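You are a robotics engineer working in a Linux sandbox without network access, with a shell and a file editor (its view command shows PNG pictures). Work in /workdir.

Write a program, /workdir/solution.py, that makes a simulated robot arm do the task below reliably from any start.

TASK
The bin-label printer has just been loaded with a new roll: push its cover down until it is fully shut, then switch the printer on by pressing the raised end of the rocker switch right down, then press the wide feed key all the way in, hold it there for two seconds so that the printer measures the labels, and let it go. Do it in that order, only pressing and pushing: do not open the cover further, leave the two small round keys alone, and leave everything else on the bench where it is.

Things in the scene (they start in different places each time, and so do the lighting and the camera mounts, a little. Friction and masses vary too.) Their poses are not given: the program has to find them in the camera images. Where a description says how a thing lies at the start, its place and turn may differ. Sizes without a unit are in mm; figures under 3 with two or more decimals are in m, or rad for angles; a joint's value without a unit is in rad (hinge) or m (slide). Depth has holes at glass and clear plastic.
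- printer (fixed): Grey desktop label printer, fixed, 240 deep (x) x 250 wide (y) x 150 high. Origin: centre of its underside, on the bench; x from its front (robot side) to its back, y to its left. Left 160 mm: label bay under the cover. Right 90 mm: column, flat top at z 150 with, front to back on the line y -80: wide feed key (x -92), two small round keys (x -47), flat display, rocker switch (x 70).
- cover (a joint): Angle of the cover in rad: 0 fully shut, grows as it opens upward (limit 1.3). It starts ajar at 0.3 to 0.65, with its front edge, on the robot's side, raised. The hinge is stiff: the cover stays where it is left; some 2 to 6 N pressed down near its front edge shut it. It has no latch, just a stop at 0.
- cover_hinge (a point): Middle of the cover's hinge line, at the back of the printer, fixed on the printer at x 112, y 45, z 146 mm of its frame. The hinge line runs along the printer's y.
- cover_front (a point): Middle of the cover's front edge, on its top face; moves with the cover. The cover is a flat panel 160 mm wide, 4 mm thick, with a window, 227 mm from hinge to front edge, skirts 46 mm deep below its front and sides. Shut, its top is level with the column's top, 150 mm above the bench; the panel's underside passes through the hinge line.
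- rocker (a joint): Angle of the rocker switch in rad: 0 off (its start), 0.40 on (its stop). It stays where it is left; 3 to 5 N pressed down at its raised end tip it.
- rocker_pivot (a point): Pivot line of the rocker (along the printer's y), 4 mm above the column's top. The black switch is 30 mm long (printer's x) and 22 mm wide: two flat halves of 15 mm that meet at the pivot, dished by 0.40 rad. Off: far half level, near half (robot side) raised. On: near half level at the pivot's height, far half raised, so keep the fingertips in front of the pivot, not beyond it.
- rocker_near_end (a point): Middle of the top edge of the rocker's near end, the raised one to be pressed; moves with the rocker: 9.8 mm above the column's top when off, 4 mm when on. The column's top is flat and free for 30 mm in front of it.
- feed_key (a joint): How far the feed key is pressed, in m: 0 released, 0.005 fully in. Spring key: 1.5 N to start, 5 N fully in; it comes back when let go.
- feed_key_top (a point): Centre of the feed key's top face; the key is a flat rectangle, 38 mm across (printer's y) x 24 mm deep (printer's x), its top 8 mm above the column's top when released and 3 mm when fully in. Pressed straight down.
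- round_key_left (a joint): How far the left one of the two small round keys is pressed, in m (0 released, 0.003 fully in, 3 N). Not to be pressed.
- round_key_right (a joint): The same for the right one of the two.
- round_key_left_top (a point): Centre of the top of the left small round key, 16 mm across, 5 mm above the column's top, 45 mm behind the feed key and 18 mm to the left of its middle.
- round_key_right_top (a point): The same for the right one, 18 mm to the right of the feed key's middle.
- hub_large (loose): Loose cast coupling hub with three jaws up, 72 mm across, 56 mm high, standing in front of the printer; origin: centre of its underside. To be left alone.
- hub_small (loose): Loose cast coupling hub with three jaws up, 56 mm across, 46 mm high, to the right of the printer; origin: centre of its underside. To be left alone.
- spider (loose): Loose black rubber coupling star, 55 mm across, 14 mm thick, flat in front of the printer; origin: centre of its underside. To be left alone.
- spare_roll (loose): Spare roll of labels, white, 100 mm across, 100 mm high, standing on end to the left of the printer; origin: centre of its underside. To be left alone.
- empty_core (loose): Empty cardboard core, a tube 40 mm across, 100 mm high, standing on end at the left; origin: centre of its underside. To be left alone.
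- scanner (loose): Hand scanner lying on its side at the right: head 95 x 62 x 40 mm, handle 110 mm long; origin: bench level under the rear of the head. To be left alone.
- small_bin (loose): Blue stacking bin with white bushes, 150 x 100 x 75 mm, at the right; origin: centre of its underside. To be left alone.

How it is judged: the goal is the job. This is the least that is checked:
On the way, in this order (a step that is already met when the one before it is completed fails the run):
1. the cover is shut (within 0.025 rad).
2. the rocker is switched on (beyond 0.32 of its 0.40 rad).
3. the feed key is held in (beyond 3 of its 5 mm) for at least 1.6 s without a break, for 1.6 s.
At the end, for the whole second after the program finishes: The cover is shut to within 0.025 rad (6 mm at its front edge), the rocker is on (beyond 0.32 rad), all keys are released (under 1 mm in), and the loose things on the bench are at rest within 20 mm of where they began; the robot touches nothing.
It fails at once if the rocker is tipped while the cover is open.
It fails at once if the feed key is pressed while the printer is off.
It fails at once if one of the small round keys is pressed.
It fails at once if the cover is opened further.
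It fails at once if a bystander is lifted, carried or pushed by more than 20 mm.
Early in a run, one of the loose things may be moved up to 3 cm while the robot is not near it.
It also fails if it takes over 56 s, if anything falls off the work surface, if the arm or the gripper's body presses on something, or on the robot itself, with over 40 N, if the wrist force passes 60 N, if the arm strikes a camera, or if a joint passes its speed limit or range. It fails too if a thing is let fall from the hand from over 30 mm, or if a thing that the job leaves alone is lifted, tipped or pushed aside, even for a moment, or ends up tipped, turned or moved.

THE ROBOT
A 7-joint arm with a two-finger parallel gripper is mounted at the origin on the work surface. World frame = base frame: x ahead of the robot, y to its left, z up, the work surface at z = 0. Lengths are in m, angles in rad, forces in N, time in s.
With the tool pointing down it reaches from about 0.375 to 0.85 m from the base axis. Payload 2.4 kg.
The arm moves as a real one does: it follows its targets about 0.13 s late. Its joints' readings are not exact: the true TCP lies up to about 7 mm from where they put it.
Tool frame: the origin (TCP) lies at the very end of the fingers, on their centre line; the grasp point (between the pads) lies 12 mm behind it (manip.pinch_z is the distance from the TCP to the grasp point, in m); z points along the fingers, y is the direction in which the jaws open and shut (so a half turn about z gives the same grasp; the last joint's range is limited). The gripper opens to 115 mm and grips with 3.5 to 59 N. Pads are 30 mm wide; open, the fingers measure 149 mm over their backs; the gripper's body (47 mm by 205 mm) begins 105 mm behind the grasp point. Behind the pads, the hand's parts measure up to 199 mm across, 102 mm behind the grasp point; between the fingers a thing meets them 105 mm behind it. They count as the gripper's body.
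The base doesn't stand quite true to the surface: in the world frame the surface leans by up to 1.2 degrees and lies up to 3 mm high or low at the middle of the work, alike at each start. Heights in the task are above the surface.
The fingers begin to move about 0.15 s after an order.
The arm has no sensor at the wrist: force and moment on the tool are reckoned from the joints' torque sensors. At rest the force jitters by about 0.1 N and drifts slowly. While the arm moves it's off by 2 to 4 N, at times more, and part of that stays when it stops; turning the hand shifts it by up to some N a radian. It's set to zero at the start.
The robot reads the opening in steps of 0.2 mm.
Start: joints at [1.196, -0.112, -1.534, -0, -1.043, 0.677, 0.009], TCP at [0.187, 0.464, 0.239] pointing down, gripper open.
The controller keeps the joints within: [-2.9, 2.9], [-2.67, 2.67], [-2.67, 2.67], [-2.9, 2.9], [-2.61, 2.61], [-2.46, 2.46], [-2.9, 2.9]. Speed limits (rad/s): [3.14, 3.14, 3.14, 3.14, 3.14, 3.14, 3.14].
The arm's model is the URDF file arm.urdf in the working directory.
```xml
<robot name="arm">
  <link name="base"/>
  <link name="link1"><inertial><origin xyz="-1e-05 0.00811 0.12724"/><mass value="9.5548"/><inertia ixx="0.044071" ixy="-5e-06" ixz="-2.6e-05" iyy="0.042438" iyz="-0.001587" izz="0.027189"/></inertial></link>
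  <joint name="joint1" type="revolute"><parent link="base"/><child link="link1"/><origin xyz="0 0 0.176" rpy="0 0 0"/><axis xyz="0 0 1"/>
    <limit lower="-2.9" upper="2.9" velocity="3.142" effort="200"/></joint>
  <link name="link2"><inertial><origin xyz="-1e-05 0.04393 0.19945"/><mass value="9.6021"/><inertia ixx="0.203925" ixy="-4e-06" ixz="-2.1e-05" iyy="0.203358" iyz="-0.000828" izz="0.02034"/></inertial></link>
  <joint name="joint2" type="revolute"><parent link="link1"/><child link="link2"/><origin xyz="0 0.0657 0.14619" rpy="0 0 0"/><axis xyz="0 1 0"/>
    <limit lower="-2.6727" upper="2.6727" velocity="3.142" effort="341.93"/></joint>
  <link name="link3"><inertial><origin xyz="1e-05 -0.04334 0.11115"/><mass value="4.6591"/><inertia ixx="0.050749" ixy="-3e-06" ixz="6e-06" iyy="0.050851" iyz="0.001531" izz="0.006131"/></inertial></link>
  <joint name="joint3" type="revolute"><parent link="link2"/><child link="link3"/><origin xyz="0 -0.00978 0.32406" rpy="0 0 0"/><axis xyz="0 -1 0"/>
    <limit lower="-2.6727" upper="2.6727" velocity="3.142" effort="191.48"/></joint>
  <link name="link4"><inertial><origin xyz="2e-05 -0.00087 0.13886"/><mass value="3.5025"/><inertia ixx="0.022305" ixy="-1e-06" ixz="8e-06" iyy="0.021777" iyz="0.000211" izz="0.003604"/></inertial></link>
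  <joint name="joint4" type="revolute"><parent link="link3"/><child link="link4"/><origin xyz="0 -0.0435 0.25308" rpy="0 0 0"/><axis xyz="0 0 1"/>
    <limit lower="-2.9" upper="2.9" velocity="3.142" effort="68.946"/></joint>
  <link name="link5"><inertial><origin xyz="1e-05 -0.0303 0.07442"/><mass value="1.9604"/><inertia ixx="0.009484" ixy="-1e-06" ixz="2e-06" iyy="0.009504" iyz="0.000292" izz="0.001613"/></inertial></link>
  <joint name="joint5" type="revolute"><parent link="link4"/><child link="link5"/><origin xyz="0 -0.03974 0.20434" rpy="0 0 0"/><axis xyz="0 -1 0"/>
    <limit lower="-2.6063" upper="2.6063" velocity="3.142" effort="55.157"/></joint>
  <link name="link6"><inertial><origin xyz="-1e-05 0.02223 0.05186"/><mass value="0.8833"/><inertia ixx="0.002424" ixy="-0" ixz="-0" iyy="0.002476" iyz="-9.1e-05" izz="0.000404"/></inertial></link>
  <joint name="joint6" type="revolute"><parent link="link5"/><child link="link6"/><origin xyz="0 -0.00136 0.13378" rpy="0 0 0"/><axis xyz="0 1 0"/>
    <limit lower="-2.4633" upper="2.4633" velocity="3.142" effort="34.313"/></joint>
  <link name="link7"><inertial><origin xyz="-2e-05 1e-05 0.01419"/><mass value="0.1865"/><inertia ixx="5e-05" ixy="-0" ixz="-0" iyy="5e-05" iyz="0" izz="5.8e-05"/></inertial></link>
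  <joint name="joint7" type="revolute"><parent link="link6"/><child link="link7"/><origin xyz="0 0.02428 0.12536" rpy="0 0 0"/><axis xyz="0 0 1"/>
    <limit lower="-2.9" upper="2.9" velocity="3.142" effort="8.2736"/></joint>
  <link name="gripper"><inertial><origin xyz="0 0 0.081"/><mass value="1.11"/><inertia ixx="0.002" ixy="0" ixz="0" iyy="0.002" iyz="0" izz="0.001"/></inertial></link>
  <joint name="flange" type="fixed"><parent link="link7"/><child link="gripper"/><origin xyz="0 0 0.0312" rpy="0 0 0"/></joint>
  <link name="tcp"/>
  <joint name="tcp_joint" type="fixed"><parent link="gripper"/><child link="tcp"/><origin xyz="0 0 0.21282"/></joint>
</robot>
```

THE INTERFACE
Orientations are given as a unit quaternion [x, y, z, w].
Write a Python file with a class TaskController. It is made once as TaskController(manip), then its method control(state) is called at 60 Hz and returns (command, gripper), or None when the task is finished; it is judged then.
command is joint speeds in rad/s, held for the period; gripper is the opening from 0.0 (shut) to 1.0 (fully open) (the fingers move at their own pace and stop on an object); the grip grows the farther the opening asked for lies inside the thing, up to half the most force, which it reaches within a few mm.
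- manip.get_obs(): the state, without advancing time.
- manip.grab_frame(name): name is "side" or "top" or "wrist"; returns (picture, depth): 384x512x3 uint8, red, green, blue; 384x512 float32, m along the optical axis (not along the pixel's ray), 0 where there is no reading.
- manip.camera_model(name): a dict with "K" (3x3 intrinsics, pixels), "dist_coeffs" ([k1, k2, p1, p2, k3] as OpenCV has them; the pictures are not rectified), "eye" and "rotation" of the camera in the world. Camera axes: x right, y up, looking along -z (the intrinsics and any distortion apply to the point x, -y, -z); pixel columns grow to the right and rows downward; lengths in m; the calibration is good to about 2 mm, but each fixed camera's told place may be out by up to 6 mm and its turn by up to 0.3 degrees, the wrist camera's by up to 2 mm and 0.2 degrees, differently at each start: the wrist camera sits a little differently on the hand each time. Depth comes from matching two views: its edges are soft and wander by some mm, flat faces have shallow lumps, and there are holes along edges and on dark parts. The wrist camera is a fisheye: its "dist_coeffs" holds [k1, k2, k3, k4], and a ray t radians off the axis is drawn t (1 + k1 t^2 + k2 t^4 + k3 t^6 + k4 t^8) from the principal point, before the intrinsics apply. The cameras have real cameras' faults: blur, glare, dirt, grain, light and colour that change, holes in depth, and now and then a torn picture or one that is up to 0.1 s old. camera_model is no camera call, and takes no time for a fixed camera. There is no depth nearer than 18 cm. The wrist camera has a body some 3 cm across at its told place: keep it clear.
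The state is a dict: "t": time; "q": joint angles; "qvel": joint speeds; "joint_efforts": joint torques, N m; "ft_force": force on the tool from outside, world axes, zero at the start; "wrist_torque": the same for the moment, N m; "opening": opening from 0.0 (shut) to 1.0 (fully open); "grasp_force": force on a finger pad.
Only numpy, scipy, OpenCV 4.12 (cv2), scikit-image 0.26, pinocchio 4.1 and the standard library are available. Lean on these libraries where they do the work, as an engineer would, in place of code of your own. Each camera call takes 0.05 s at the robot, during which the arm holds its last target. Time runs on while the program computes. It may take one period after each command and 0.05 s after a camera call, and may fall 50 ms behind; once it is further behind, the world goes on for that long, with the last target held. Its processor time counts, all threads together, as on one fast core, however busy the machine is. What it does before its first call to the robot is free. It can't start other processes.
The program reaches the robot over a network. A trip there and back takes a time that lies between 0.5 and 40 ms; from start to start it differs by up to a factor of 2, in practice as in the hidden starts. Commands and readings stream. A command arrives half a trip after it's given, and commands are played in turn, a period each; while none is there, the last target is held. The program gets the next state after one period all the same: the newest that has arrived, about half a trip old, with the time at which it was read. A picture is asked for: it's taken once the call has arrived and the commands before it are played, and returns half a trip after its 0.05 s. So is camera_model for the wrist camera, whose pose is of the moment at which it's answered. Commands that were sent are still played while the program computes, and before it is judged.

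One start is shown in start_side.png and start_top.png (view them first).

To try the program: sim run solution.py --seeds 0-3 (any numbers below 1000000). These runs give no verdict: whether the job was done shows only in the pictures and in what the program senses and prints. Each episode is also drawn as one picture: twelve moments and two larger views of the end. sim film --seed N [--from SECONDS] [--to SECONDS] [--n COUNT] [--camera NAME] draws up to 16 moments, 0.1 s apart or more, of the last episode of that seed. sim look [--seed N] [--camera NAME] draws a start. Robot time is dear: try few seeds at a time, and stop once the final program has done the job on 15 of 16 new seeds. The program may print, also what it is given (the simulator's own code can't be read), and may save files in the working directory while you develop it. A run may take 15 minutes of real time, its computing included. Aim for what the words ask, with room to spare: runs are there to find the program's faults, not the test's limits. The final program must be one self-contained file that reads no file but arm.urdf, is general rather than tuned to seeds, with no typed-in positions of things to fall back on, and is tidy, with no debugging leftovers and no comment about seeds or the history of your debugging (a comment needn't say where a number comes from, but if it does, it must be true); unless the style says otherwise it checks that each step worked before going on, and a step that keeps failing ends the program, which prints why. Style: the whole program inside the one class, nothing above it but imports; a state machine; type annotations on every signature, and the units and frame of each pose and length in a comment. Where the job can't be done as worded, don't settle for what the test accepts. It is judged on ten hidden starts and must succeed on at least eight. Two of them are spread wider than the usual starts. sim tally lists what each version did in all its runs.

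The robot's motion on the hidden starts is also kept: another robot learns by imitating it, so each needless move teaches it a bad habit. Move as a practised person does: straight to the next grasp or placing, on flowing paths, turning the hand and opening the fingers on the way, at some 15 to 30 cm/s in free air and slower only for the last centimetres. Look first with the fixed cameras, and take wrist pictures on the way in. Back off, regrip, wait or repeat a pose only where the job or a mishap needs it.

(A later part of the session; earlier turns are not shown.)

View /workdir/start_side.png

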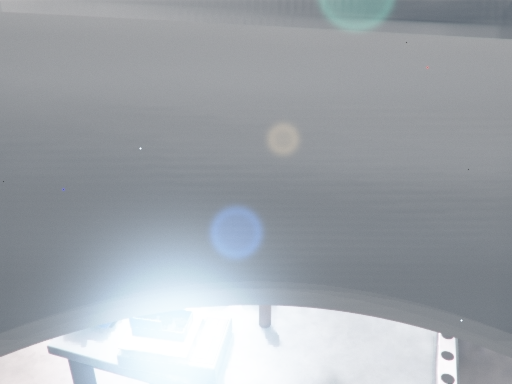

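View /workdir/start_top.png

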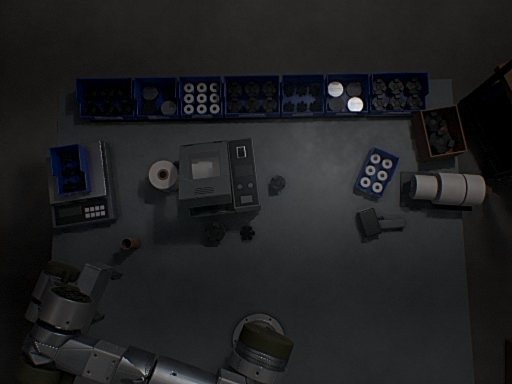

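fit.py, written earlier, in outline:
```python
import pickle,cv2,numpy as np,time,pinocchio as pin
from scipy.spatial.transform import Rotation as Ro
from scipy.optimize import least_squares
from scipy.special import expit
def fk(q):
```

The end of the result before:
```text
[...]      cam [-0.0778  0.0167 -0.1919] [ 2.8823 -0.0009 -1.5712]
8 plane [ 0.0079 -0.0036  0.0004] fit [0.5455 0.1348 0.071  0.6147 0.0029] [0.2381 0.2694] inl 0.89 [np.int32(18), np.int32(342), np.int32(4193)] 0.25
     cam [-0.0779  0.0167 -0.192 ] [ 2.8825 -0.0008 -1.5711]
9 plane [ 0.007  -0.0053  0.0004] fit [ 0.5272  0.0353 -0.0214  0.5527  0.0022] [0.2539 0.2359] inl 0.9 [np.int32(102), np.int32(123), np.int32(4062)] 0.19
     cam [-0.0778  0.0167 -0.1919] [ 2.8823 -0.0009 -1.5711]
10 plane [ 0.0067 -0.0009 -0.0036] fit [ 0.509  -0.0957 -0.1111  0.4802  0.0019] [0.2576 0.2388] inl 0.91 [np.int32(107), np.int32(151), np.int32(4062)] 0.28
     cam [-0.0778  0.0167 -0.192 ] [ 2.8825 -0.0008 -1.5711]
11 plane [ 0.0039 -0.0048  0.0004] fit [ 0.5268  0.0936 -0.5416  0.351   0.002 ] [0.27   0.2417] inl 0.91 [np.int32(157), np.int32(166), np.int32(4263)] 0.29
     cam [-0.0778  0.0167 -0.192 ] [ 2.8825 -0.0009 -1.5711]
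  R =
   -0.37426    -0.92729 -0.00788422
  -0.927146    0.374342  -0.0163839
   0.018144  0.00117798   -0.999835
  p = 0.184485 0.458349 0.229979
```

```bash
cd /workdir; cat > proto.py <<'E'
import pickle,cv2,numpy as np,time,pinocchio as pin,os
from scipy.spatial.transform import Rotation as Ro
from scipy.optimize import least_squares
from scipy.special import expit
from scipy.interpolate import BSpline
np.set_printoptions(precision=4,suppress=True,linewidth=150)
M=pin.buildModelFromUrdf('arm.urdf');D=M.createData();F=M.getFrameId('tcp')
def fk(q):
    pin.framesForwardKinematics(M,D,q);return D.oMf[F].copy()
def hm(p,xy):
    c,s=np.cos(p[2]),np.sin(p[2]);d=xy-p[:2];x=c*d[:,0]+s*d[:,1];y=-s*d[:,0]+c*d[:,1]
    box=lambda v,a,b:expit((v-a)/.002)*expit((b-v)/.002)
    col=box(x,-.12,.12)*box(y,-.125,-.035)*(.03+p[4])
    cov=box(x,.112-.227*np.cos(p[3]),.12)*box(y,-.035,.125)*(.03+p[4]+np.maximum(.112-x,0)*np.tan(p[3]))
    return .12+col+cov
def find(fr,m):
    K=m['K']
    zs=np.sort([f[1] for f in fr],0); cnt=(zs>0).sum(0); z=np.where(cnt==3,zs[1],zs[2])
    v,u=np.mgrid[:384,:512]
    P=np.stack([(u-K[0,2])/K[0,0]*z,-(v-K[1,2])/K[1,1]*z,-z],-1)@Ro.from_quat(m['rotation']).as_matrix().T+m['eye']
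    Q=P[::4,::4][z[::4,::4]>0];Q=Q[(abs(Q[:,2])<.04)&(Q[:,0]>.2)&(Q[:,0]<.85)&(abs(Q[:,1])<.6)]
    A=np.c_[Q[:,:2],np.ones(len(Q))];k=np.ones(len(Q),bool)
    for tol in(.015,.008,.005,.005):
        c=np.linalg.lstsq(A[k],Q[k,2],rcond=None)[0];k=abs(A@c-Q[:,2])<tol
    h=P[...,2]-P[...,:2]@c[:2]-c[2]
    mask=((h>.125)&(h<.31)&(z>0)&(P[...,0]>.25)).astype(np.uint8)
    nn,lab,st,_=cv2.connectedComponentsWithStats(cv2.morphologyEx(mask,cv2.MORPH_OPEN,np.ones((3,3))))
    i=1+np.argmax(st[1:,4]);(cx,cy),wh,ang=cv2.minAreaRect(P[lab==i][:,:2].astype(np.float32))
    k=(z>0)&(np.hypot(P[...,0]-cx,P[...,1]-cy)<.2)&(h<.31)
    xy=P[k][::3,:2];hh=np.maximum(h[k][::3],.12)
    p0=min(([cx,cy,np.radians(ang)+j*np.pi/2,a,0] for j in range(4) for a in(.3,.45,.6)),key=lambda p:np.abs(hm(np.array(p),xy)-hh).mean())
    p=least_squares(lambda p:hm(p,xy)-hh,p0,loss='cauchy',f_scale=.005,x_scale=[1,1,8,8,1],max_nfev=30).x
    n=np.r_[-c[:2],1];n/=np.linalg.norm(n);x=np.r_[np.cos(p[2]),np.sin(p[2]),0];x-=n*(x@n);x/=np.linalg.norm(x)
    return pin.SE3(np.c_[x,np.cross(n,x),n],np.r_[p[:2],p[:2]@c[:2]+c[2]+.15]),p[3]
class TaskController:
    def __init__(s,m): s.m=m;s.g=None;s.log=[];s.pics=[];s.tag=0
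    def control(s,st):
        s.st=st
        if s.g is None: s.g=s.run()
        try: v=next(s.g)
        except StopIteration:
            pickle.dump(dict(log=s.log,pics=s.pics,P=s.P.homogeneous,a=s.a),open(f'data/proto_{int(s.P.translation[1]*1000)}.pkl','wb'));return None
        s.log.append(np.r_[st['t'],s.tag,s.q,st['q'],st['ft_force'],st['opening']])
        s.q=s.q+v/60
        return v,0.
    def step(s,p,R):
        T=fk(s.q);J=pin.computeFrameJacobian(M,D,s.q,F,pin.LOCAL_WORLD_ALIGNED)
        e=np.r_[p-T.translation,pin.log3(R@T.rotation.T)]
        Ji=J.T@np.linalg.inv(J@J.T+1e-4*np.eye(6))
        return np.clip(Ji@e*60,-2,2)
    def move(s,pts,R1,vmax,vend=0.):
        pts=np.array(pts);n=len(pts);k=min(3,n-1)
        c=BSpline(np.r_[[0]*k,np.linspace(0,1,n-k+1),[1]*k],pts,k)(np.linspace(0,1,300))
        L=np.r_[0,np.cumsum(np.linalg.norm(np.diff(c,axis=0),axis=1))];R0=fk(s.q).rotation;w=pin.log3(R1@R0.T);l=0;v=0
        while l<L[-1]:
            v=min(v+.5/60,vmax,np.sqrt(vend**2+2*.3*(L[-1]-l))+.002);l+=v/60;u=min(l/L[-1]/.9,1)
            yield s.step(np.array([np.interp(l,L,c[:,i]) for i in range(3)]),pin.exp3(w*u*u*(3-2*u))@R0)
    def wait(s,n):
        for _ in range(n): yield np.zeros(7)
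    def pic(s):
        f=s.m.grab_frame('wrist');s.pics.append((f,s.m.camera_model('wrist'),s.m.get_obs()))
    def run(s):
        s.q=np.array([1.196,-0.112,-1.534,0,-1.043,0.677,0.009])
        s.P,s.a=find([s.m.grab_frame('top') for _ in range(3)],s.m.camera_model('top'))
        yield np.zeros(7)
        P=s.P;R=P.rotation@np.diag([-1.,1,-1]);n=P.rotation[:,2]
        arc=lambda a:P.act(np.array([.127-.202*np.cos(a),.02,.202*np.sin(a)]))
        p0=fk(s.q).translation;e=arc(s.a+.15);z=e[2]+.05
        s.tag=1
        yield from s.move([p0,np.r_[p0[:2],z],np.r_[e[:2],z+.02],e],R,.25)
        yield from s.wait(30);s.pic()
        s.tag=2
        yield from s.move([arc(a) for a in np.linspace(s.a+.15,.09,8)],R,.08,.008)
        s.tag=3;p=fk(s.q).translation
        for i in range(300):
            if s.st['ft_force'][2]>14:break
            p=p-n*.008/60;yield s.step(p,R)
        s.tag=4;yield from s.wait(30);s.pic();s.pic();yield from s.wait(2)
        s.tag=5;g=P.act(np.array([.048,-.08,0]));g=g+n*((p-g)@n+.03)
        yield from s.move([p,p+n*.05,g+n*.02,g],R,.2)
        yield from s.wait(30);s.pic()
        g2=g+P.rotation@np.array([-.14,0,0])
        yield from s.move([g,g2],R,.2)
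        yield from s.wait(30);s.pic();yield from s.wait(2)
E
sim run proto.py --seeds 0-1; ls data pics
```

```text
seed 0: ran (13.23 s, 0.15 s of it while the program computed)
  peaks (forces smoothed over 0.04 s; joint_speed as a share of its limit): {'wrist_N': 18.69, 'joint_speed': 0.19}
seed 1: ran (11.82 s, 0.11 s of it while the program computed)
  peaks (forces smoothed over 0.04 s; joint_speed as a share of its limit): {'wrist_N': 16.15, 'joint_speed': 0.17}
seed 0 drawn, picture: /workdir/pics/film_14_0.png
seed 1 drawn, picture: /workdir/pics/film_14_1.png
2 run
data:
cap_00.pkl
cap_01.pkl
cap_02.pkl
cap_03.pkl
cap_04.pkl
cap_05.pkl
cap_06.pkl
cap_07.pkl
cap_08.pkl
cap_09.pkl
cap_10.pkl
cap_11.pkl
proto_-21.pkl
proto_311.pkl

pics:
film_14_0.png
film_14_1.png
look_1.png
look_2.png
look_3.png
look_4.png
look_5.png
look_6.png
```

```bash
cd /workdir; cat > v2.py <<'E'
import pickle,cv2,numpy as np
from fit import fk
rows=[]
for f in('-21','311'):
    d=pickle.load(open(f'data/proto_{f}.pkl','rb'));L=np.array(d['log'])
    rows.append(np.hstack([d['pics'][i][0][0][...,::-1] for i in(0,1,3,4)]))
    i4=np.argmax(L[:,1]==4)
    for i in list(range(0,i4-40,10))+list(range(i4-40,i4+40,3))+list(range(i4+40,len(L),15)):
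        r=L[i];a=fk(r[2:9]).translation;b=fk(r[9:16]).translation
        print(f'{r[0]:.2f} {r[1]:.0f}',(a*1000).round(1),((b-a)*1000).round(1),r[16:19].round(1),r[19].round(2))
    print(L[-1,2:9]-L[-1,9:16],L[-1,9:16])
cv2.imwrite('m.png',np.vstack(rows))
E
python v2.py
```

View /workdir/m.png

View /workdir/pics/film_14_1.png

```text
0.00 0 [187.  463.5 238.3] [-2.6 -5.1 -8.4] [0. 0. 0.] 1.0
0.47 1 [187.5 462.8 244.5] [ -3.2  -4.8 -15. ] [-0.8 -1.8 -2.5] 1.0
0.64 1 [193.2 453.9 261.3] [ -7.2   6.1 -18.4] [-1.   0.7 -2.1] 0.85
0.81 1 [208.6 429.9 279.6] [-12.8  18.5 -14.2] [-1.5  1.5 -1.3] 0.67
0.97 1 [229.7 397.  294. ] [-14.9  24.7  -8.1] [-1.1  1.9 -1.5] 0.49
1.14 1 [251.5 362.9 304.1] [-14.3  26.8  -2.3] [-0.7  1.4 -1.6] 0.31
1.31 1 [273.6 328.5 311.6] [-14.5  26.9  -0.4] [-1.4  1.8 -0.9] 0.13
1.48 1 [295.9 293.7 317.3] [-14.6  26.8   1.1] [-0.8  1.1 -1.4] 0.01
1.64 1 [318.3 258.8 321.4] [-14.6  26.8   2.2] [ 2.   0.5 -0.6] 0.0
1.81 1 [340.7 223.8 324.3] [-14.6  26.7   3.3] [ 1.1 -0.4 -0.7] 0.0
1.98 1 [363.2 188.8 325.9] [-15.1  26.2   2.9] [ 1.8  0.7 -0.5] 0.0
2.14 1 [385.7 153.7 326.2] [-17.6  24.9   3.7] [ 1.7  0.1 -1.8] 0.0
2.31 1 [408.2 118.7 325. ] [-18.5  24.8   4.8] [ 2.5 -0.8 -0.4] 0.0
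2.48 1 [430.7  83.7 321.9] [-18.5  24.9   6.2] [ 1.6 -1.7 -1.2] 0.0
2.64 1 [451.7  50.8 316.5] [-17.2  23.1   7.9] [ 2.8 -1.9 -0.1] 0.0
2.81 1 [468.1  25.3 309. ] [-14.1  17.6   9. ] [ 1.5 -2.6 -1.1] 0.0
2.98 1 [479.2   8.1 299.4] [-11.5  11.2  10.3] [ 2.  -1.1 -0.3] 0.0
3.14 1 [484.    0.5 289. ] [-4.3  4.5  9.9] [ 1.4 -4.3 -1.2] 0.0
3.31 1 [484.5  -0.2 284.5] [0.1 0.3 5.3] [ 2.  -2.9 -0.3] 0.0
3.48 1 [484.5  -0.2 284.5] [0.1 0.1 1.4] [ 1.  -2.6  1. ] 0.0
3.64 1 [484.5  -0.2 284.5] [ 0.3 -0.   1. ] [ 0.9 -2.7  0.1] 0.0
3.87 2 [484.2  -0.1 284.2] [ 0.4 -0.2  0.6] [ 1.  -2.9  0.3] 0.0
4.03 2 [478.1   0.2 276.6] [ 6.2 -0.7  4.8] [ 2.4 -1.8  1.4] 0.0
4.20 2 [470.    0.6 265.9] [ 6.9 -1.2  5.9] [ 3.3 -2.1  0.4] 0.0
4.37 2 [462.7   1.  254.8] [ 6.5 -1.5  8.1] [ 2.7 -3.1  0.6] 0.0
4.53 2 [456.    1.3 243.2] [ 6.5 -1.5  9. ] [ 4.7 -1.8  2.8] 0.0
4.70 2 [450.2   1.6 231.3] [ 5.6 -1.4  9. ] [ 5.1 -2.4  2.3] 0.0
4.87 2 [445.2   1.9 218.9] [ 4.2 -1.   9.1] [ 4.5 -4.3  1.2] 0.0
5.03 2 [441.1   2.1 206.2] [ 3.2 -0.7  9.3] [ 5.1 -3.7  2.3] 0.0
5.20 2 [437.7   2.2 193.3] [ 1.6 -0.3  9.3] [ 3.9 -4.   2.4] 0.0
5.37 2 [435.3   2.3 180.2] [ 0.4 -0.1  9.3] [ 3.7 -2.5  2.6] 0.0
5.53 2 [433.6   2.4 168.8] [ 0.2 -0.1  7.7] [ 3.8 -3.7  1.6] 0.0
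5.70 3 [433.2   2.4 165.5] [-0.4 -0.   1.7] [ 3.7 -3.8  0.8] 0.0
5.87 3 [433.2   2.4 164.1] [-0.5 -0.   1.3] [ 3.3 -2.7  2.1] 0.0
6.03 3 [433.2   2.4 162.8] [-0.5 -0.   1.4] [ 2.6 -2.7  1.8] 0.0
6.20 3 [433.2   2.4 161.5] [-0.6 -0.   1.5] [ 2.3 -2.6  1.6] 0.0
6.37 3 [433.2   2.4 160.1] [-0.5  0.   1.7] [ 1.9 -2.5  1.6] 0.0
6.53 3 [433.2   2.4 158.8] [0.2 0.  2.1] [ 1.3 -2.9  2. ] 0.0
6.70 3 [433.2   2.3 157.5] [0.4 0.  2.1] [ 1.3 -1.9  2. ] 0.0
6.87 3 [433.3   2.3 156.1] [0.4 0.  1.4] [ 0.3 -1.6  1.5] 0.0
6.93 3 [433.3   2.3 155.6] [0.3 0.  1.3] [ 0.7 -1.7  2.2] 0.0
6.98 3 [433.3   2.3 155.2] [0.3 0.  1.3] [ 0.2 -1.9  2. ] 0.0
7.03 3 [433.3   2.3 154.8] [0.3 0.  1.2] [ 0.6 -2.5  1.4] 0.0
7.08 3 [433.3   2.3 154.4] [0.3 0.  1.2] [ 0.4 -2.2  1.8] 0.0
7.13 3 [433.3   2.3 154. ] [0.3 0.  1.2] [ 0.2 -1.8  2.2] 0.0
7.18 3 [433.3   2.3 153.6] [0.3 0.  1.2] [ 0.4 -1.8  2.4] 0.0
7.23 3 [433.3   2.3 153.2] [0.3 0.  1.2] [ 0.9 -1.6  2.1] 0.0
7.28 3 [433.3   2.3 152.8] [0.3 0.  1.2] [ 1.2 -1.9  2.1] 0.0
7.33 3 [433.3   2.3 152.4] [0.3 0.  1.2] [ 0.4 -2.7  6.3] 0.0
7.38 3 [433.3   2.3 152. ] [0.3 0.  1.6] [ 0.3 -2.8  7.3] 0.0
7.43 3 [433.3   2.3 151.6] [0.3 0.  2. ] [-0.3 -2.8  9.3] 0.0
7.48 3 [433.3   2.3 151.2] [0.3 0.  2.4] [-0.5 -2.8 10.6] 0.0
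7.53 3 [433.3   2.3 150.8] [0.3 0.  2.7] [-0.9 -2.6 12.3] 0.0
7.58 3 [433.3   2.3 150.4] [0.3 0.  3.1] [-1.2 -2.6 13.9] 0.0
7.63 4 [433.3   2.3 150.3] [0.3 0.  3.2] [-1.7 -2.5 15.8] 0.0
7.68 4 [433.3   2.3 150.3] [0.3 0.  3.2] [-2.  -2.5 17.2] 0.0
7.73 4 [433.3   2.3 150.3] [0.3 0.  3.2] [-2.1 -2.3 17.8] 0.0
7.78 4 [433.3   2.3 150.3] [0.3 0.  3.2] [-2.1 -2.3 17.8] 0.0
7.83 4 [433.3   2.3 150.3] [0.3 0.  3.2] [-2.3 -2.4 18.1] 0.0
7.88 4 [433.3   2.3 150.3] [0.3 0.  3.2] [-2.2 -2.5 18.1] 0.0
7.93 4 [433.3   2.3 150.3] [0.3 0.  3.2] [-2.1 -2.3 18.1] 0.0
7.98 4 [433.3   2.3 150.3] [0.3 0.  3.2] [-2.1 -2.4 18. ] 0.0
8.03 4 [433.3   2.3 150.3] [0.3 0.  3.2] [-2.2 -2.4 18.1] 0.0
8.08 4 [433.3   2.3 150.3] [0.3 0.  3.2] [-2.1 -2.3 18.1] 0.0
8.25 5 [433.3   2.3 150.3] [0.3 0.  3.2] [-2.2 -2.4 18.2] 0.0
8.30 5 [433.3   2.3 151.1] [0.3 0.1 2.4] [-2.1 -2.3 18.1] 0.0
8.35 5 [433.4   2.2 153.2] [0.2 0.1 0.3] [-2.2 -2.4 18.3] 0.0
8.38 5 [433.7   2.  155.2] [-0.1  0.4 -1.7] [-2.2 -2.3 18.1] 0.0
8.63 5 [450.2 -13.2 178.3] [-10.4  12.3 -13.9] [ 0.2 -2.1 -2.3] 0.0
8.88 5 [485.6 -45.8 191.2] [-16.8  17.8  -6.3] [ 1.1 -1.  -1.4] 0.0
9.13 5 [520.8 -78.1 193.2] [-16.1  16.6  -2.6] [ 1.  -1.4 -0.6] 0.0
9.38 5 [543.6 -98.9 188.3] [-9.5 10.  -0.7] [ 2.  -1.7 -1.8] 0.0
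9.63 5 [ 549.4 -104.3  181.4] [-1.2  1.5  0.9] [ 1.4 -2.7 -0.2] 0.0
9.88 5 [ 549.4 -104.3  181.4] [0.  0.3 0.1] [ 1.8 -3.6  0.2] 0.0
10.19 5 [ 549.3 -104.3  181.4] [ 0.  -0.   0.1] [ 1.8 -3.3  0.6] 0.0
10.44 5 [ 530.6 -103.2  181.3] [15.3 -1.5  0.6] [ 4.3 -2.7 -0.6] 0.0
10.69 5 [ 484.6 -100.6  180.9] [25.1 -1.8  1.4] [ 4.6 -2.1 -1.2] 0.0
10.94 5 [440.4 -98.1 180.6] [21.2 -1.6  2.9] [ 3.3 -2.8 -2.1] 0.0
11.19 5 [415.1 -96.7 180.5] [12.  -1.2  3.2] [ 2.9 -2.9 -1.6] 0.0
11.44 5 [409.7 -96.4 180.4] [ 1.7 -0.2  1.4] [ 3.  -2.8 -1.1] 0.0
11.69 5 [409.7 -96.4 180.4] [ 0.6 -0.1  0.4] [ 3.4 -2.5 -0.4] 0.0
[ 0.0002 -0.0004 -0.0006 -0.0002 -0.0003 -0.0002  0.0002] [-0.2187 -0.3343 -1.8254 -0.0017 -1.1111  0.532  -0.1624]
0.00 0 [187.  463.5 238.3] [-2.6 -5.1 -8.4] [0. 0. 0.] 1.0
0.43 1 [187.7 463.  244.5] [ -3.5  -5.1 -15.1] [-0.3  1.3 -1.4] 1.0
0.60 1 [197.  456.4 260.8] [-10.    4.4 -17.7] [-0.2  0.9 -3.2] 0.85
0.77 1 [221.  439.4 277.5] [-19.3  13.5 -12.9] [-1.1  2.4 -1.5] 0.67
0.93 1 [253.6 416.3 289.4] [-23.6  17.4  -8.1] [-2.2  2.  -1.2] 0.49
1.10 1 [287.1 392.5 296.2] [-24.2  17.9  -4.4] [-0.7  0.8 -1.2] 0.31
1.27 1 [321.  368.5 299.2] [-24.4  18.   -1.5] [-1.5  1.2 -0.7] 0.13
1.43 1 [355.  344.4 298.4] [-25.2  17.    4.2] [-1.9  2.2 -0.1] 0.01
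1.60 1 [386.2 322.3 293.1] [-23.5  14.6   7.1] [-0.9  0.8 -0.4] 0.0
1.77 1 [409.5 305.8 283.7] [-19.    9.5   9.9] [-1.7  0.6 -0.8] 0.0
1.93 1 [423.5 295.8 270.8] [-10.6   5.7  14. ] [-0.8  0.4  0.6] 0.0
2.10 1 [427.8 292.9 259.1] [-2.7  1.8 10.7] [-0.6  0.3 -0.5] 0.0
2.27 1 [428.  292.7 255.6] [-0.9  0.1  2.5] [-0.2  0.8  0.2] 0.0
2.43 1 [428.  292.7 255.6] [-0.1  0.4  0.9] [-1.4  1.3  0.4] 0.0
2.60 1 [428.  292.7 255.6] [0.1 0.4 0.7] [-1.6  1.3 -0.2] 0.0
2.83 2 [427.7 292.4 254.9] [0.4 0.5 1. ] [-1.5  1.7 -0.2] 0.0
2.99 2 [424.1 288.6 245.5] [3.6 3.5 5.9] [-0.6  1.   1.4] 0.0
3.16 2 [420.1 284.2 233.6] [3.6 3.6 6.4] [0.6 1.1 0.5] 0.0
3.33 2 [416.6 280.4 221.3] [3.8 3.6 8.8] [-0.6  1.6  2.9] 0.0
3.49 2 [413.6 277.2 208.7] [3.5 3.4 9.6] [1.4 2.3 1.5] 0.0
3.66 2 [411.3 274.6 195.8] [2.5 2.4 9.6] [1.  2.5 1.7] 0.0
3.83 2 [409.5 272.6 182.8] [0.6 0.6 9.4] [0.9 2.8 0.5] 0.0
3.99 2 [408.4 271.3 170.4] [0.3 0.2 8.6] [-0.5  1.   2.7] 0.0
4.16 3 [408.  270.9 165.8] [-0.2 -0.3  2.6] [0.5 1.7 1.5] 0.0
4.33 3 [408.  270.9 164.5] [-0.3 -0.5  1.6] [-0.9  1.1  2. ] 0.0
4.49 3 [408.  270.9 163.2] [-0.3 -0.5  1.8] [-1.6 -0.   1.5] 0.0
4.66 3 [408.  270.9 161.8] [-0.4 -0.6  1.9] [-2.5 -0.6  1.9] 0.0
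4.83 3 [408.1 270.9 160.5] [ 0.1 -0.3  2.3] [-2.1 -0.2  2.5] 0.0
4.99 3 [408.1 270.9 159.2] [ 0.3 -0.1  1.8] [-2.  -1.5  2.6] 0.0
5.16 3 [408.1 270.9 157.8] [ 0.2 -0.2  1.3] [-1.6 -0.5  3.8] 0.0
5.33 3 [408.1 270.9 156.5] [ 0.2 -0.3  1.1] [-1.7  0.1  3.8] 0.0
5.49 3 [408.1 270.9 155.2] [ 0.3 -0.1  1.1] [-1.8 -0.6  3.8] 0.0
5.53 3 [408.1 270.9 154.9] [ 0.3 -0.2  1.1] [-1.7 -0.5  3.9] 0.0
5.58 3 [408.1 270.9 154.5] [ 0.3 -0.2  1.1] [-1.8 -0.7  3.9] 0.0
5.62 3 [408.1 270.9 154.1] [ 0.3 -0.2  1.1] [-2.5 -0.6  3.8] 0.0
5.67 3 [408.1 270.9 153.7] [ 0.3 -0.2  1.1] [-2.4 -0.4  3.7] 0.0
5.72 3 [408.1 270.9 153.3] [ 0.3 -0.2  1.1] [-2.4 -0.7  3.8] 0.0
5.78 3 [408.1 270.9 152.9] [ 0.3 -0.2  1.1] [-2.3 -1.   4. ] 0.0
5.83 3 [408.1 270.9 152.5] [ 0.3 -0.2  1.1] [-2.2 -1.4  3.7] 0.0
5.88 3 [408.1 270.9 152.1] [ 0.3 -0.2  1.1] [-2.6 -1.3  3.7] 0.0
5.92 3 [408.1 270.9 151.7] [ 0.3 -0.2  1.2] [-2.9 -0.7  3.8] 0.0
5.97 3 [408.1 270.9 151.3] [ 0.3 -0.2  1.3] [-3.8 -1.1  5.3] 0.0
6.03 3 [408.1 270.9 150.9] [ 0.5 -0.1  1.7] [-3.8 -1.4  5.7] 0.0
6.08 3 [408.1 270.9 150.5] [ 0.5 -0.   2.1] [-4.2 -1.5  9.3] 0.0
6.12 3 [408.1 270.9 150.1] [ 0.5 -0.   2.5] [-4.5 -1.8 12.1] 0.0
6.17 3 [408.1 270.9 149.7] [ 0.5 -0.   2.9] [-5.2 -2.  13.7] 0.0
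6.22 4 [408.1 270.9 149.6] [ 0.5 -0.   3. ] [-5.5 -2.1 15.4] 0.0
6.28 4 [408.1 270.9 149.6] [ 0.5 -0.1  3. ] [-5.9 -2.3 16.8] 0.0
6.33 4 [408.1 270.9 149.6] [ 0.5 -0.1  3. ] [-6.  -2.3 17.2] 0.0
6.38 4 [408.1 270.9 149.6] [ 0.5 -0.1  3. ] [-6.2 -2.3 17.5] 0.0
6.42 4 [408.1 270.9 149.6] [ 0.5 -0.1  3. ] [-6.1 -2.3 17.6] 0.0
6.47 4 [408.1 270.9 149.6] [ 0.5 -0.1  3. ] [-6.1 -2.3 17.6] 0.0
6.53 4 [408.1 270.9 149.6] [ 0.5 -0.1  3. ] [-6.1 -2.5 17.5] 0.0
6.58 4 [408.1 270.9 149.6] [ 0.5 -0.1  3. ] [-6.3 -2.3 17.6] 0.0
6.62 4 [408.1 270.9 149.6] [ 0.5 -0.1  3. ] [-6.2 -2.2 17.6] 0.0
6.67 4 [408.1 270.9 149.6] [ 0.5 -0.1  3. ] [-6.2 -2.4 17.5] 0.0
6.84 5 [408.1 270.9 149.6] [ 0.5 -0.1  3. ] [-6.3 -2.4 17.6] 0.0
6.89 5 [408.1 270.9 150.4] [ 0.5 -0.1  2.1] [-6.2 -2.4 17.6] 0.0
6.94 5 [408.3 271.  152.5] [ 0.3 -0.1  0.1] [-6.1 -2.3 17.6] 0.0
6.97 5 [408.6 271.  154.5] [ 0.  -0.1 -2. ] [-6.2 -2.4 17.6] 0.0
7.22 5 [430.9 273.9 177.6] [-14.6  -1.8 -13.8] [-2.2 -0.7 -1.4] 0.0
7.47 5 [478.6 280.1 190.5] [-22.6  -3.   -6.5] [-2.8  0.  -0.9] 0.0
7.72 5 [526.  286.3 192.6] [-21.4  -3.3  -3.1] [-1.  -0.2  0.7] 0.0
7.97 5 [556.6 290.3 187.7] [-12.2  -2.6  -1.5] [-0.1 -0.5  0.7] 0.0
8.22 5 [564.5 291.4 180.8] [-1.3 -1.1 -0.1] [-0.9  0.9  0. ] 0.0
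8.47 5 [564.5 291.4 180.8] [ 0.3 -0.   0. ] [-2.1  0.1 -0.3] 0.0
8.78 5 [564.4 291.3 180.8] [ 0.1 -0.  -0.1] [-2.2  0.5 -0.3] 0.0
9.03 5 [551.5 277.6 180.7] [10.5 10.   0.3] [ 0.6  1.7 -0.8] 0.0
9.28 5 [519.9 244.  180.4] [17.6 17.7  1.4] [-0.   3.  -0.7] 0.0
9.53 5 [489.6 211.8 180.1] [15.1 14.6  3. ] [-0.5  1.9 -0.3] 0.0
9.78 5 [472.3 193.3 179.9] [8.8 7.7 3.4] [-1.6  0.3 -0. ] 0.0
10.03 5 [468.5 189.4 179.9] [1.3 0.8 1.1] [ 0.1  0.4 -0.6] 0.0
10.28 5 [468.5 189.4 179.9] [0.5 0.3 0.2] [ 1.2  0.3 -0.1] 0.0
[ 0.     -0.0006 -0.0006 -0.0001 -0.0003 -0.0001  0.0002] [ 0.3941 -0.0923 -1.6304 -0.0012 -1.0048  0.5906 -0.4222]
```

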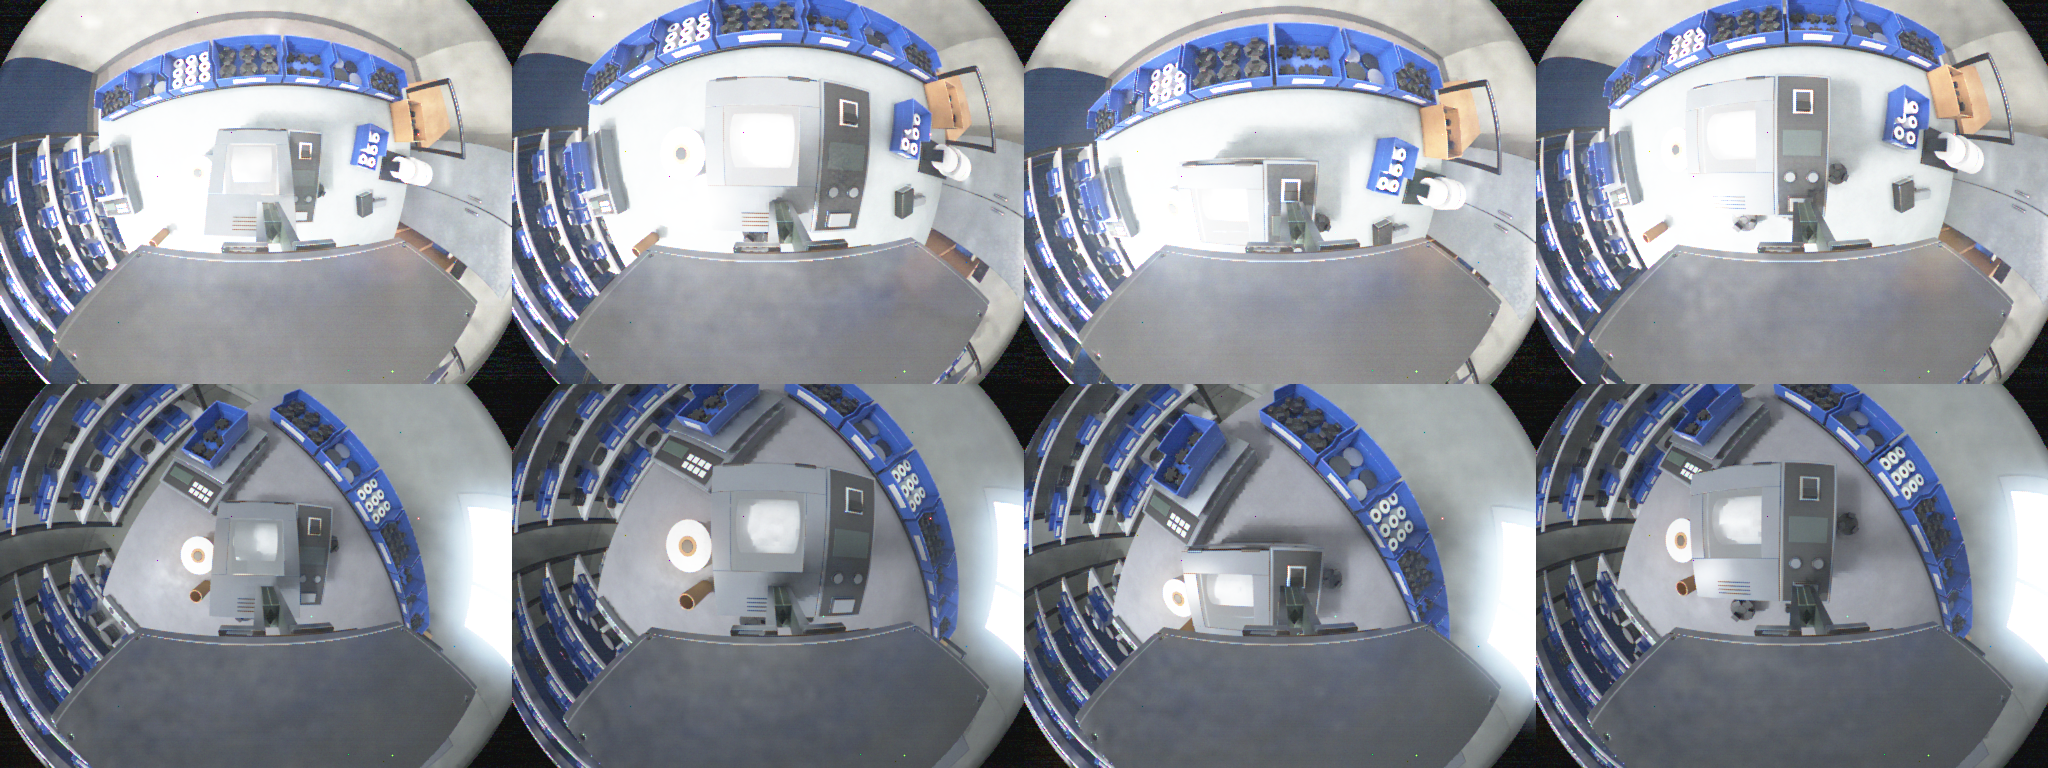

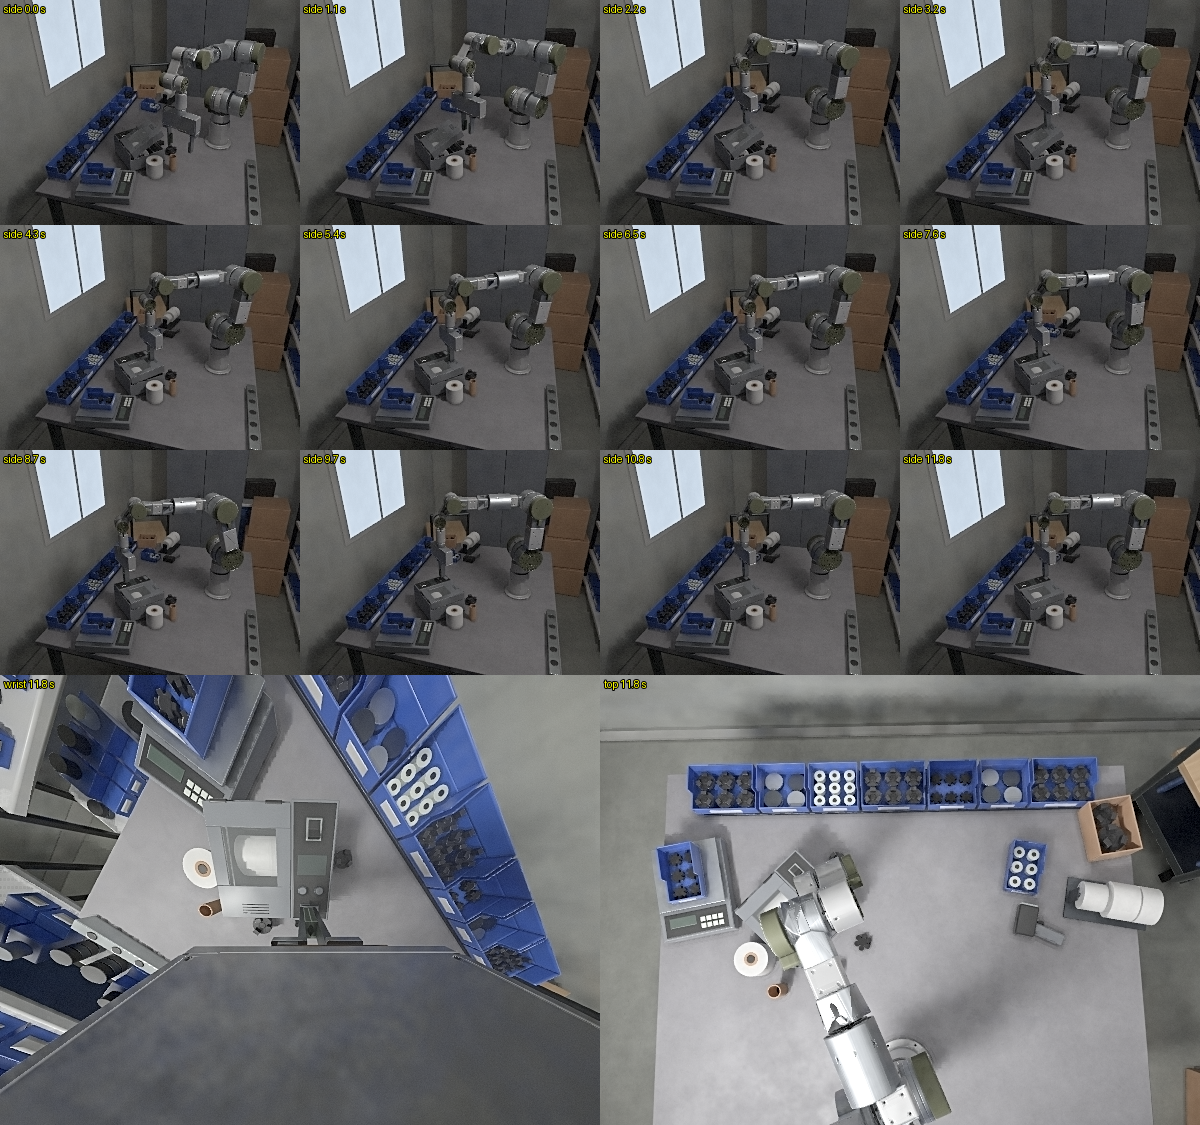

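```bash
cd /workdir; cat > v3.py <<'E'
import pickle,cv2,numpy as np
from fit import fk
from scipy.spatial.transform import Rotation as Ro
def proj(X,m):
    c=(X-m['eye'])@Ro.from_quat(m['rotation']).as_matrix()*[1,-1,-1]
    return cv2.fisheye.projectPoints(c.reshape(-1,1,3),np.zeros(3),np.zeros(3),m['K'],m['dist_coeffs'])[0].reshape(X.shape[:-1]+(2,)).astype(np.float32)
out=[];fz=[]
for f in('-21','311'):
    d=pickle.load(open(f'data/proto_{f}.pkl','rb'));P=d['P'].copy()
    tcp=fk(d['pics'][1][2]['q']).translation;dz=(tcp-P[:3,3])@P[:3,2];print('dz',dz);P[:3,3]+=dz*P[:3,2]
    x,y=np.meshgrid(np.arange(130,-130,-.25),np.arange(-20,-140,-.25),indexing='ij')
    X=np.stack([x,y,0*x],-1)/1000@P[:3,:3].T+P[:3,3]
    for i in(1,4):
        (im,z),m,st=d['pics'][i]
        r=cv2.remap(im[...,::-1],proj(X,m),None,cv2.INTER_CUBIC)
        for xx in range(-120,121,20): cv2.putText(r,str(xx),(0,(130-xx)*4),0,.4,(0,0,255));cv2.line(r,(0,(130-xx)*4),(40,(130-xx)*4),(0,0,255))
        for yy in range(-40,-121,-20): cv2.line(r,((-20-yy)*4,0),((-20-yy)*4,30),(0,0,255))
        out.append(r)
    for i in (1,3):
        (im,z),m,st=d['pics'][i];T=fk(st['q'])
        c=cv2.resize(im[160:260,225:325,::-1],None,fx=7,fy=7,interpolation=cv2.INTER_CUBIC)
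        for a in(-15,0,15):
            for b in(-17,-10,0,10,17):
                u=(proj(T.act(np.array([a,b,0])/1000)[None],m)[0]-[225,160]+.5)*7
                cv2.circle(c,(int(u[0]),int(u[1])),2,(0,0,255),-1)
        fz.append(c)
        # depth plane
        v,u=np.mgrid[:384,:512];n=cv2.fisheye.undistortPoints(np.stack([u,v],-1).reshape(-1,1,2).astype(float),m['K'],m['dist_coeffs']).reshape(384,512,2)
        W=np.stack([n[...,0]*z,-n[...,1]*z,-z],-1)@Ro.from_quat(m['rotation']).as_matrix().T+m['eye'];L=(W-P[:3,3])@P[:3,:3]
        k=(z>0)&(abs(L[...,0])<.11)&(abs(L[...,1])<.115)&(abs(L[...,2])<.015);print(k.sum(),np.linalg.lstsq(np.c_[L[k][:,:2],np.ones(k.sum())],L[k][:,2],rcond=None)[0])
cv2.imwrite('m.png',np.hstack(out));cv2.imwrite('m2.png',np.vstack([np.hstack(fz[:2]),np.hstack(fz[2:])]))
E
python v3.py
```

View /workdir/m.png

View /workdir/m2.png

```text
dz 0.005634464259168258
8245 [-0.0057 -0.0026  0.0012]
4598 [ 0.0018 -0.003   0.0027]
dz 0.004599164061671198
8265 [-0.0073 -0.009   0.0002]
4432 [-0.0051 -0.0086  0.0012]
```

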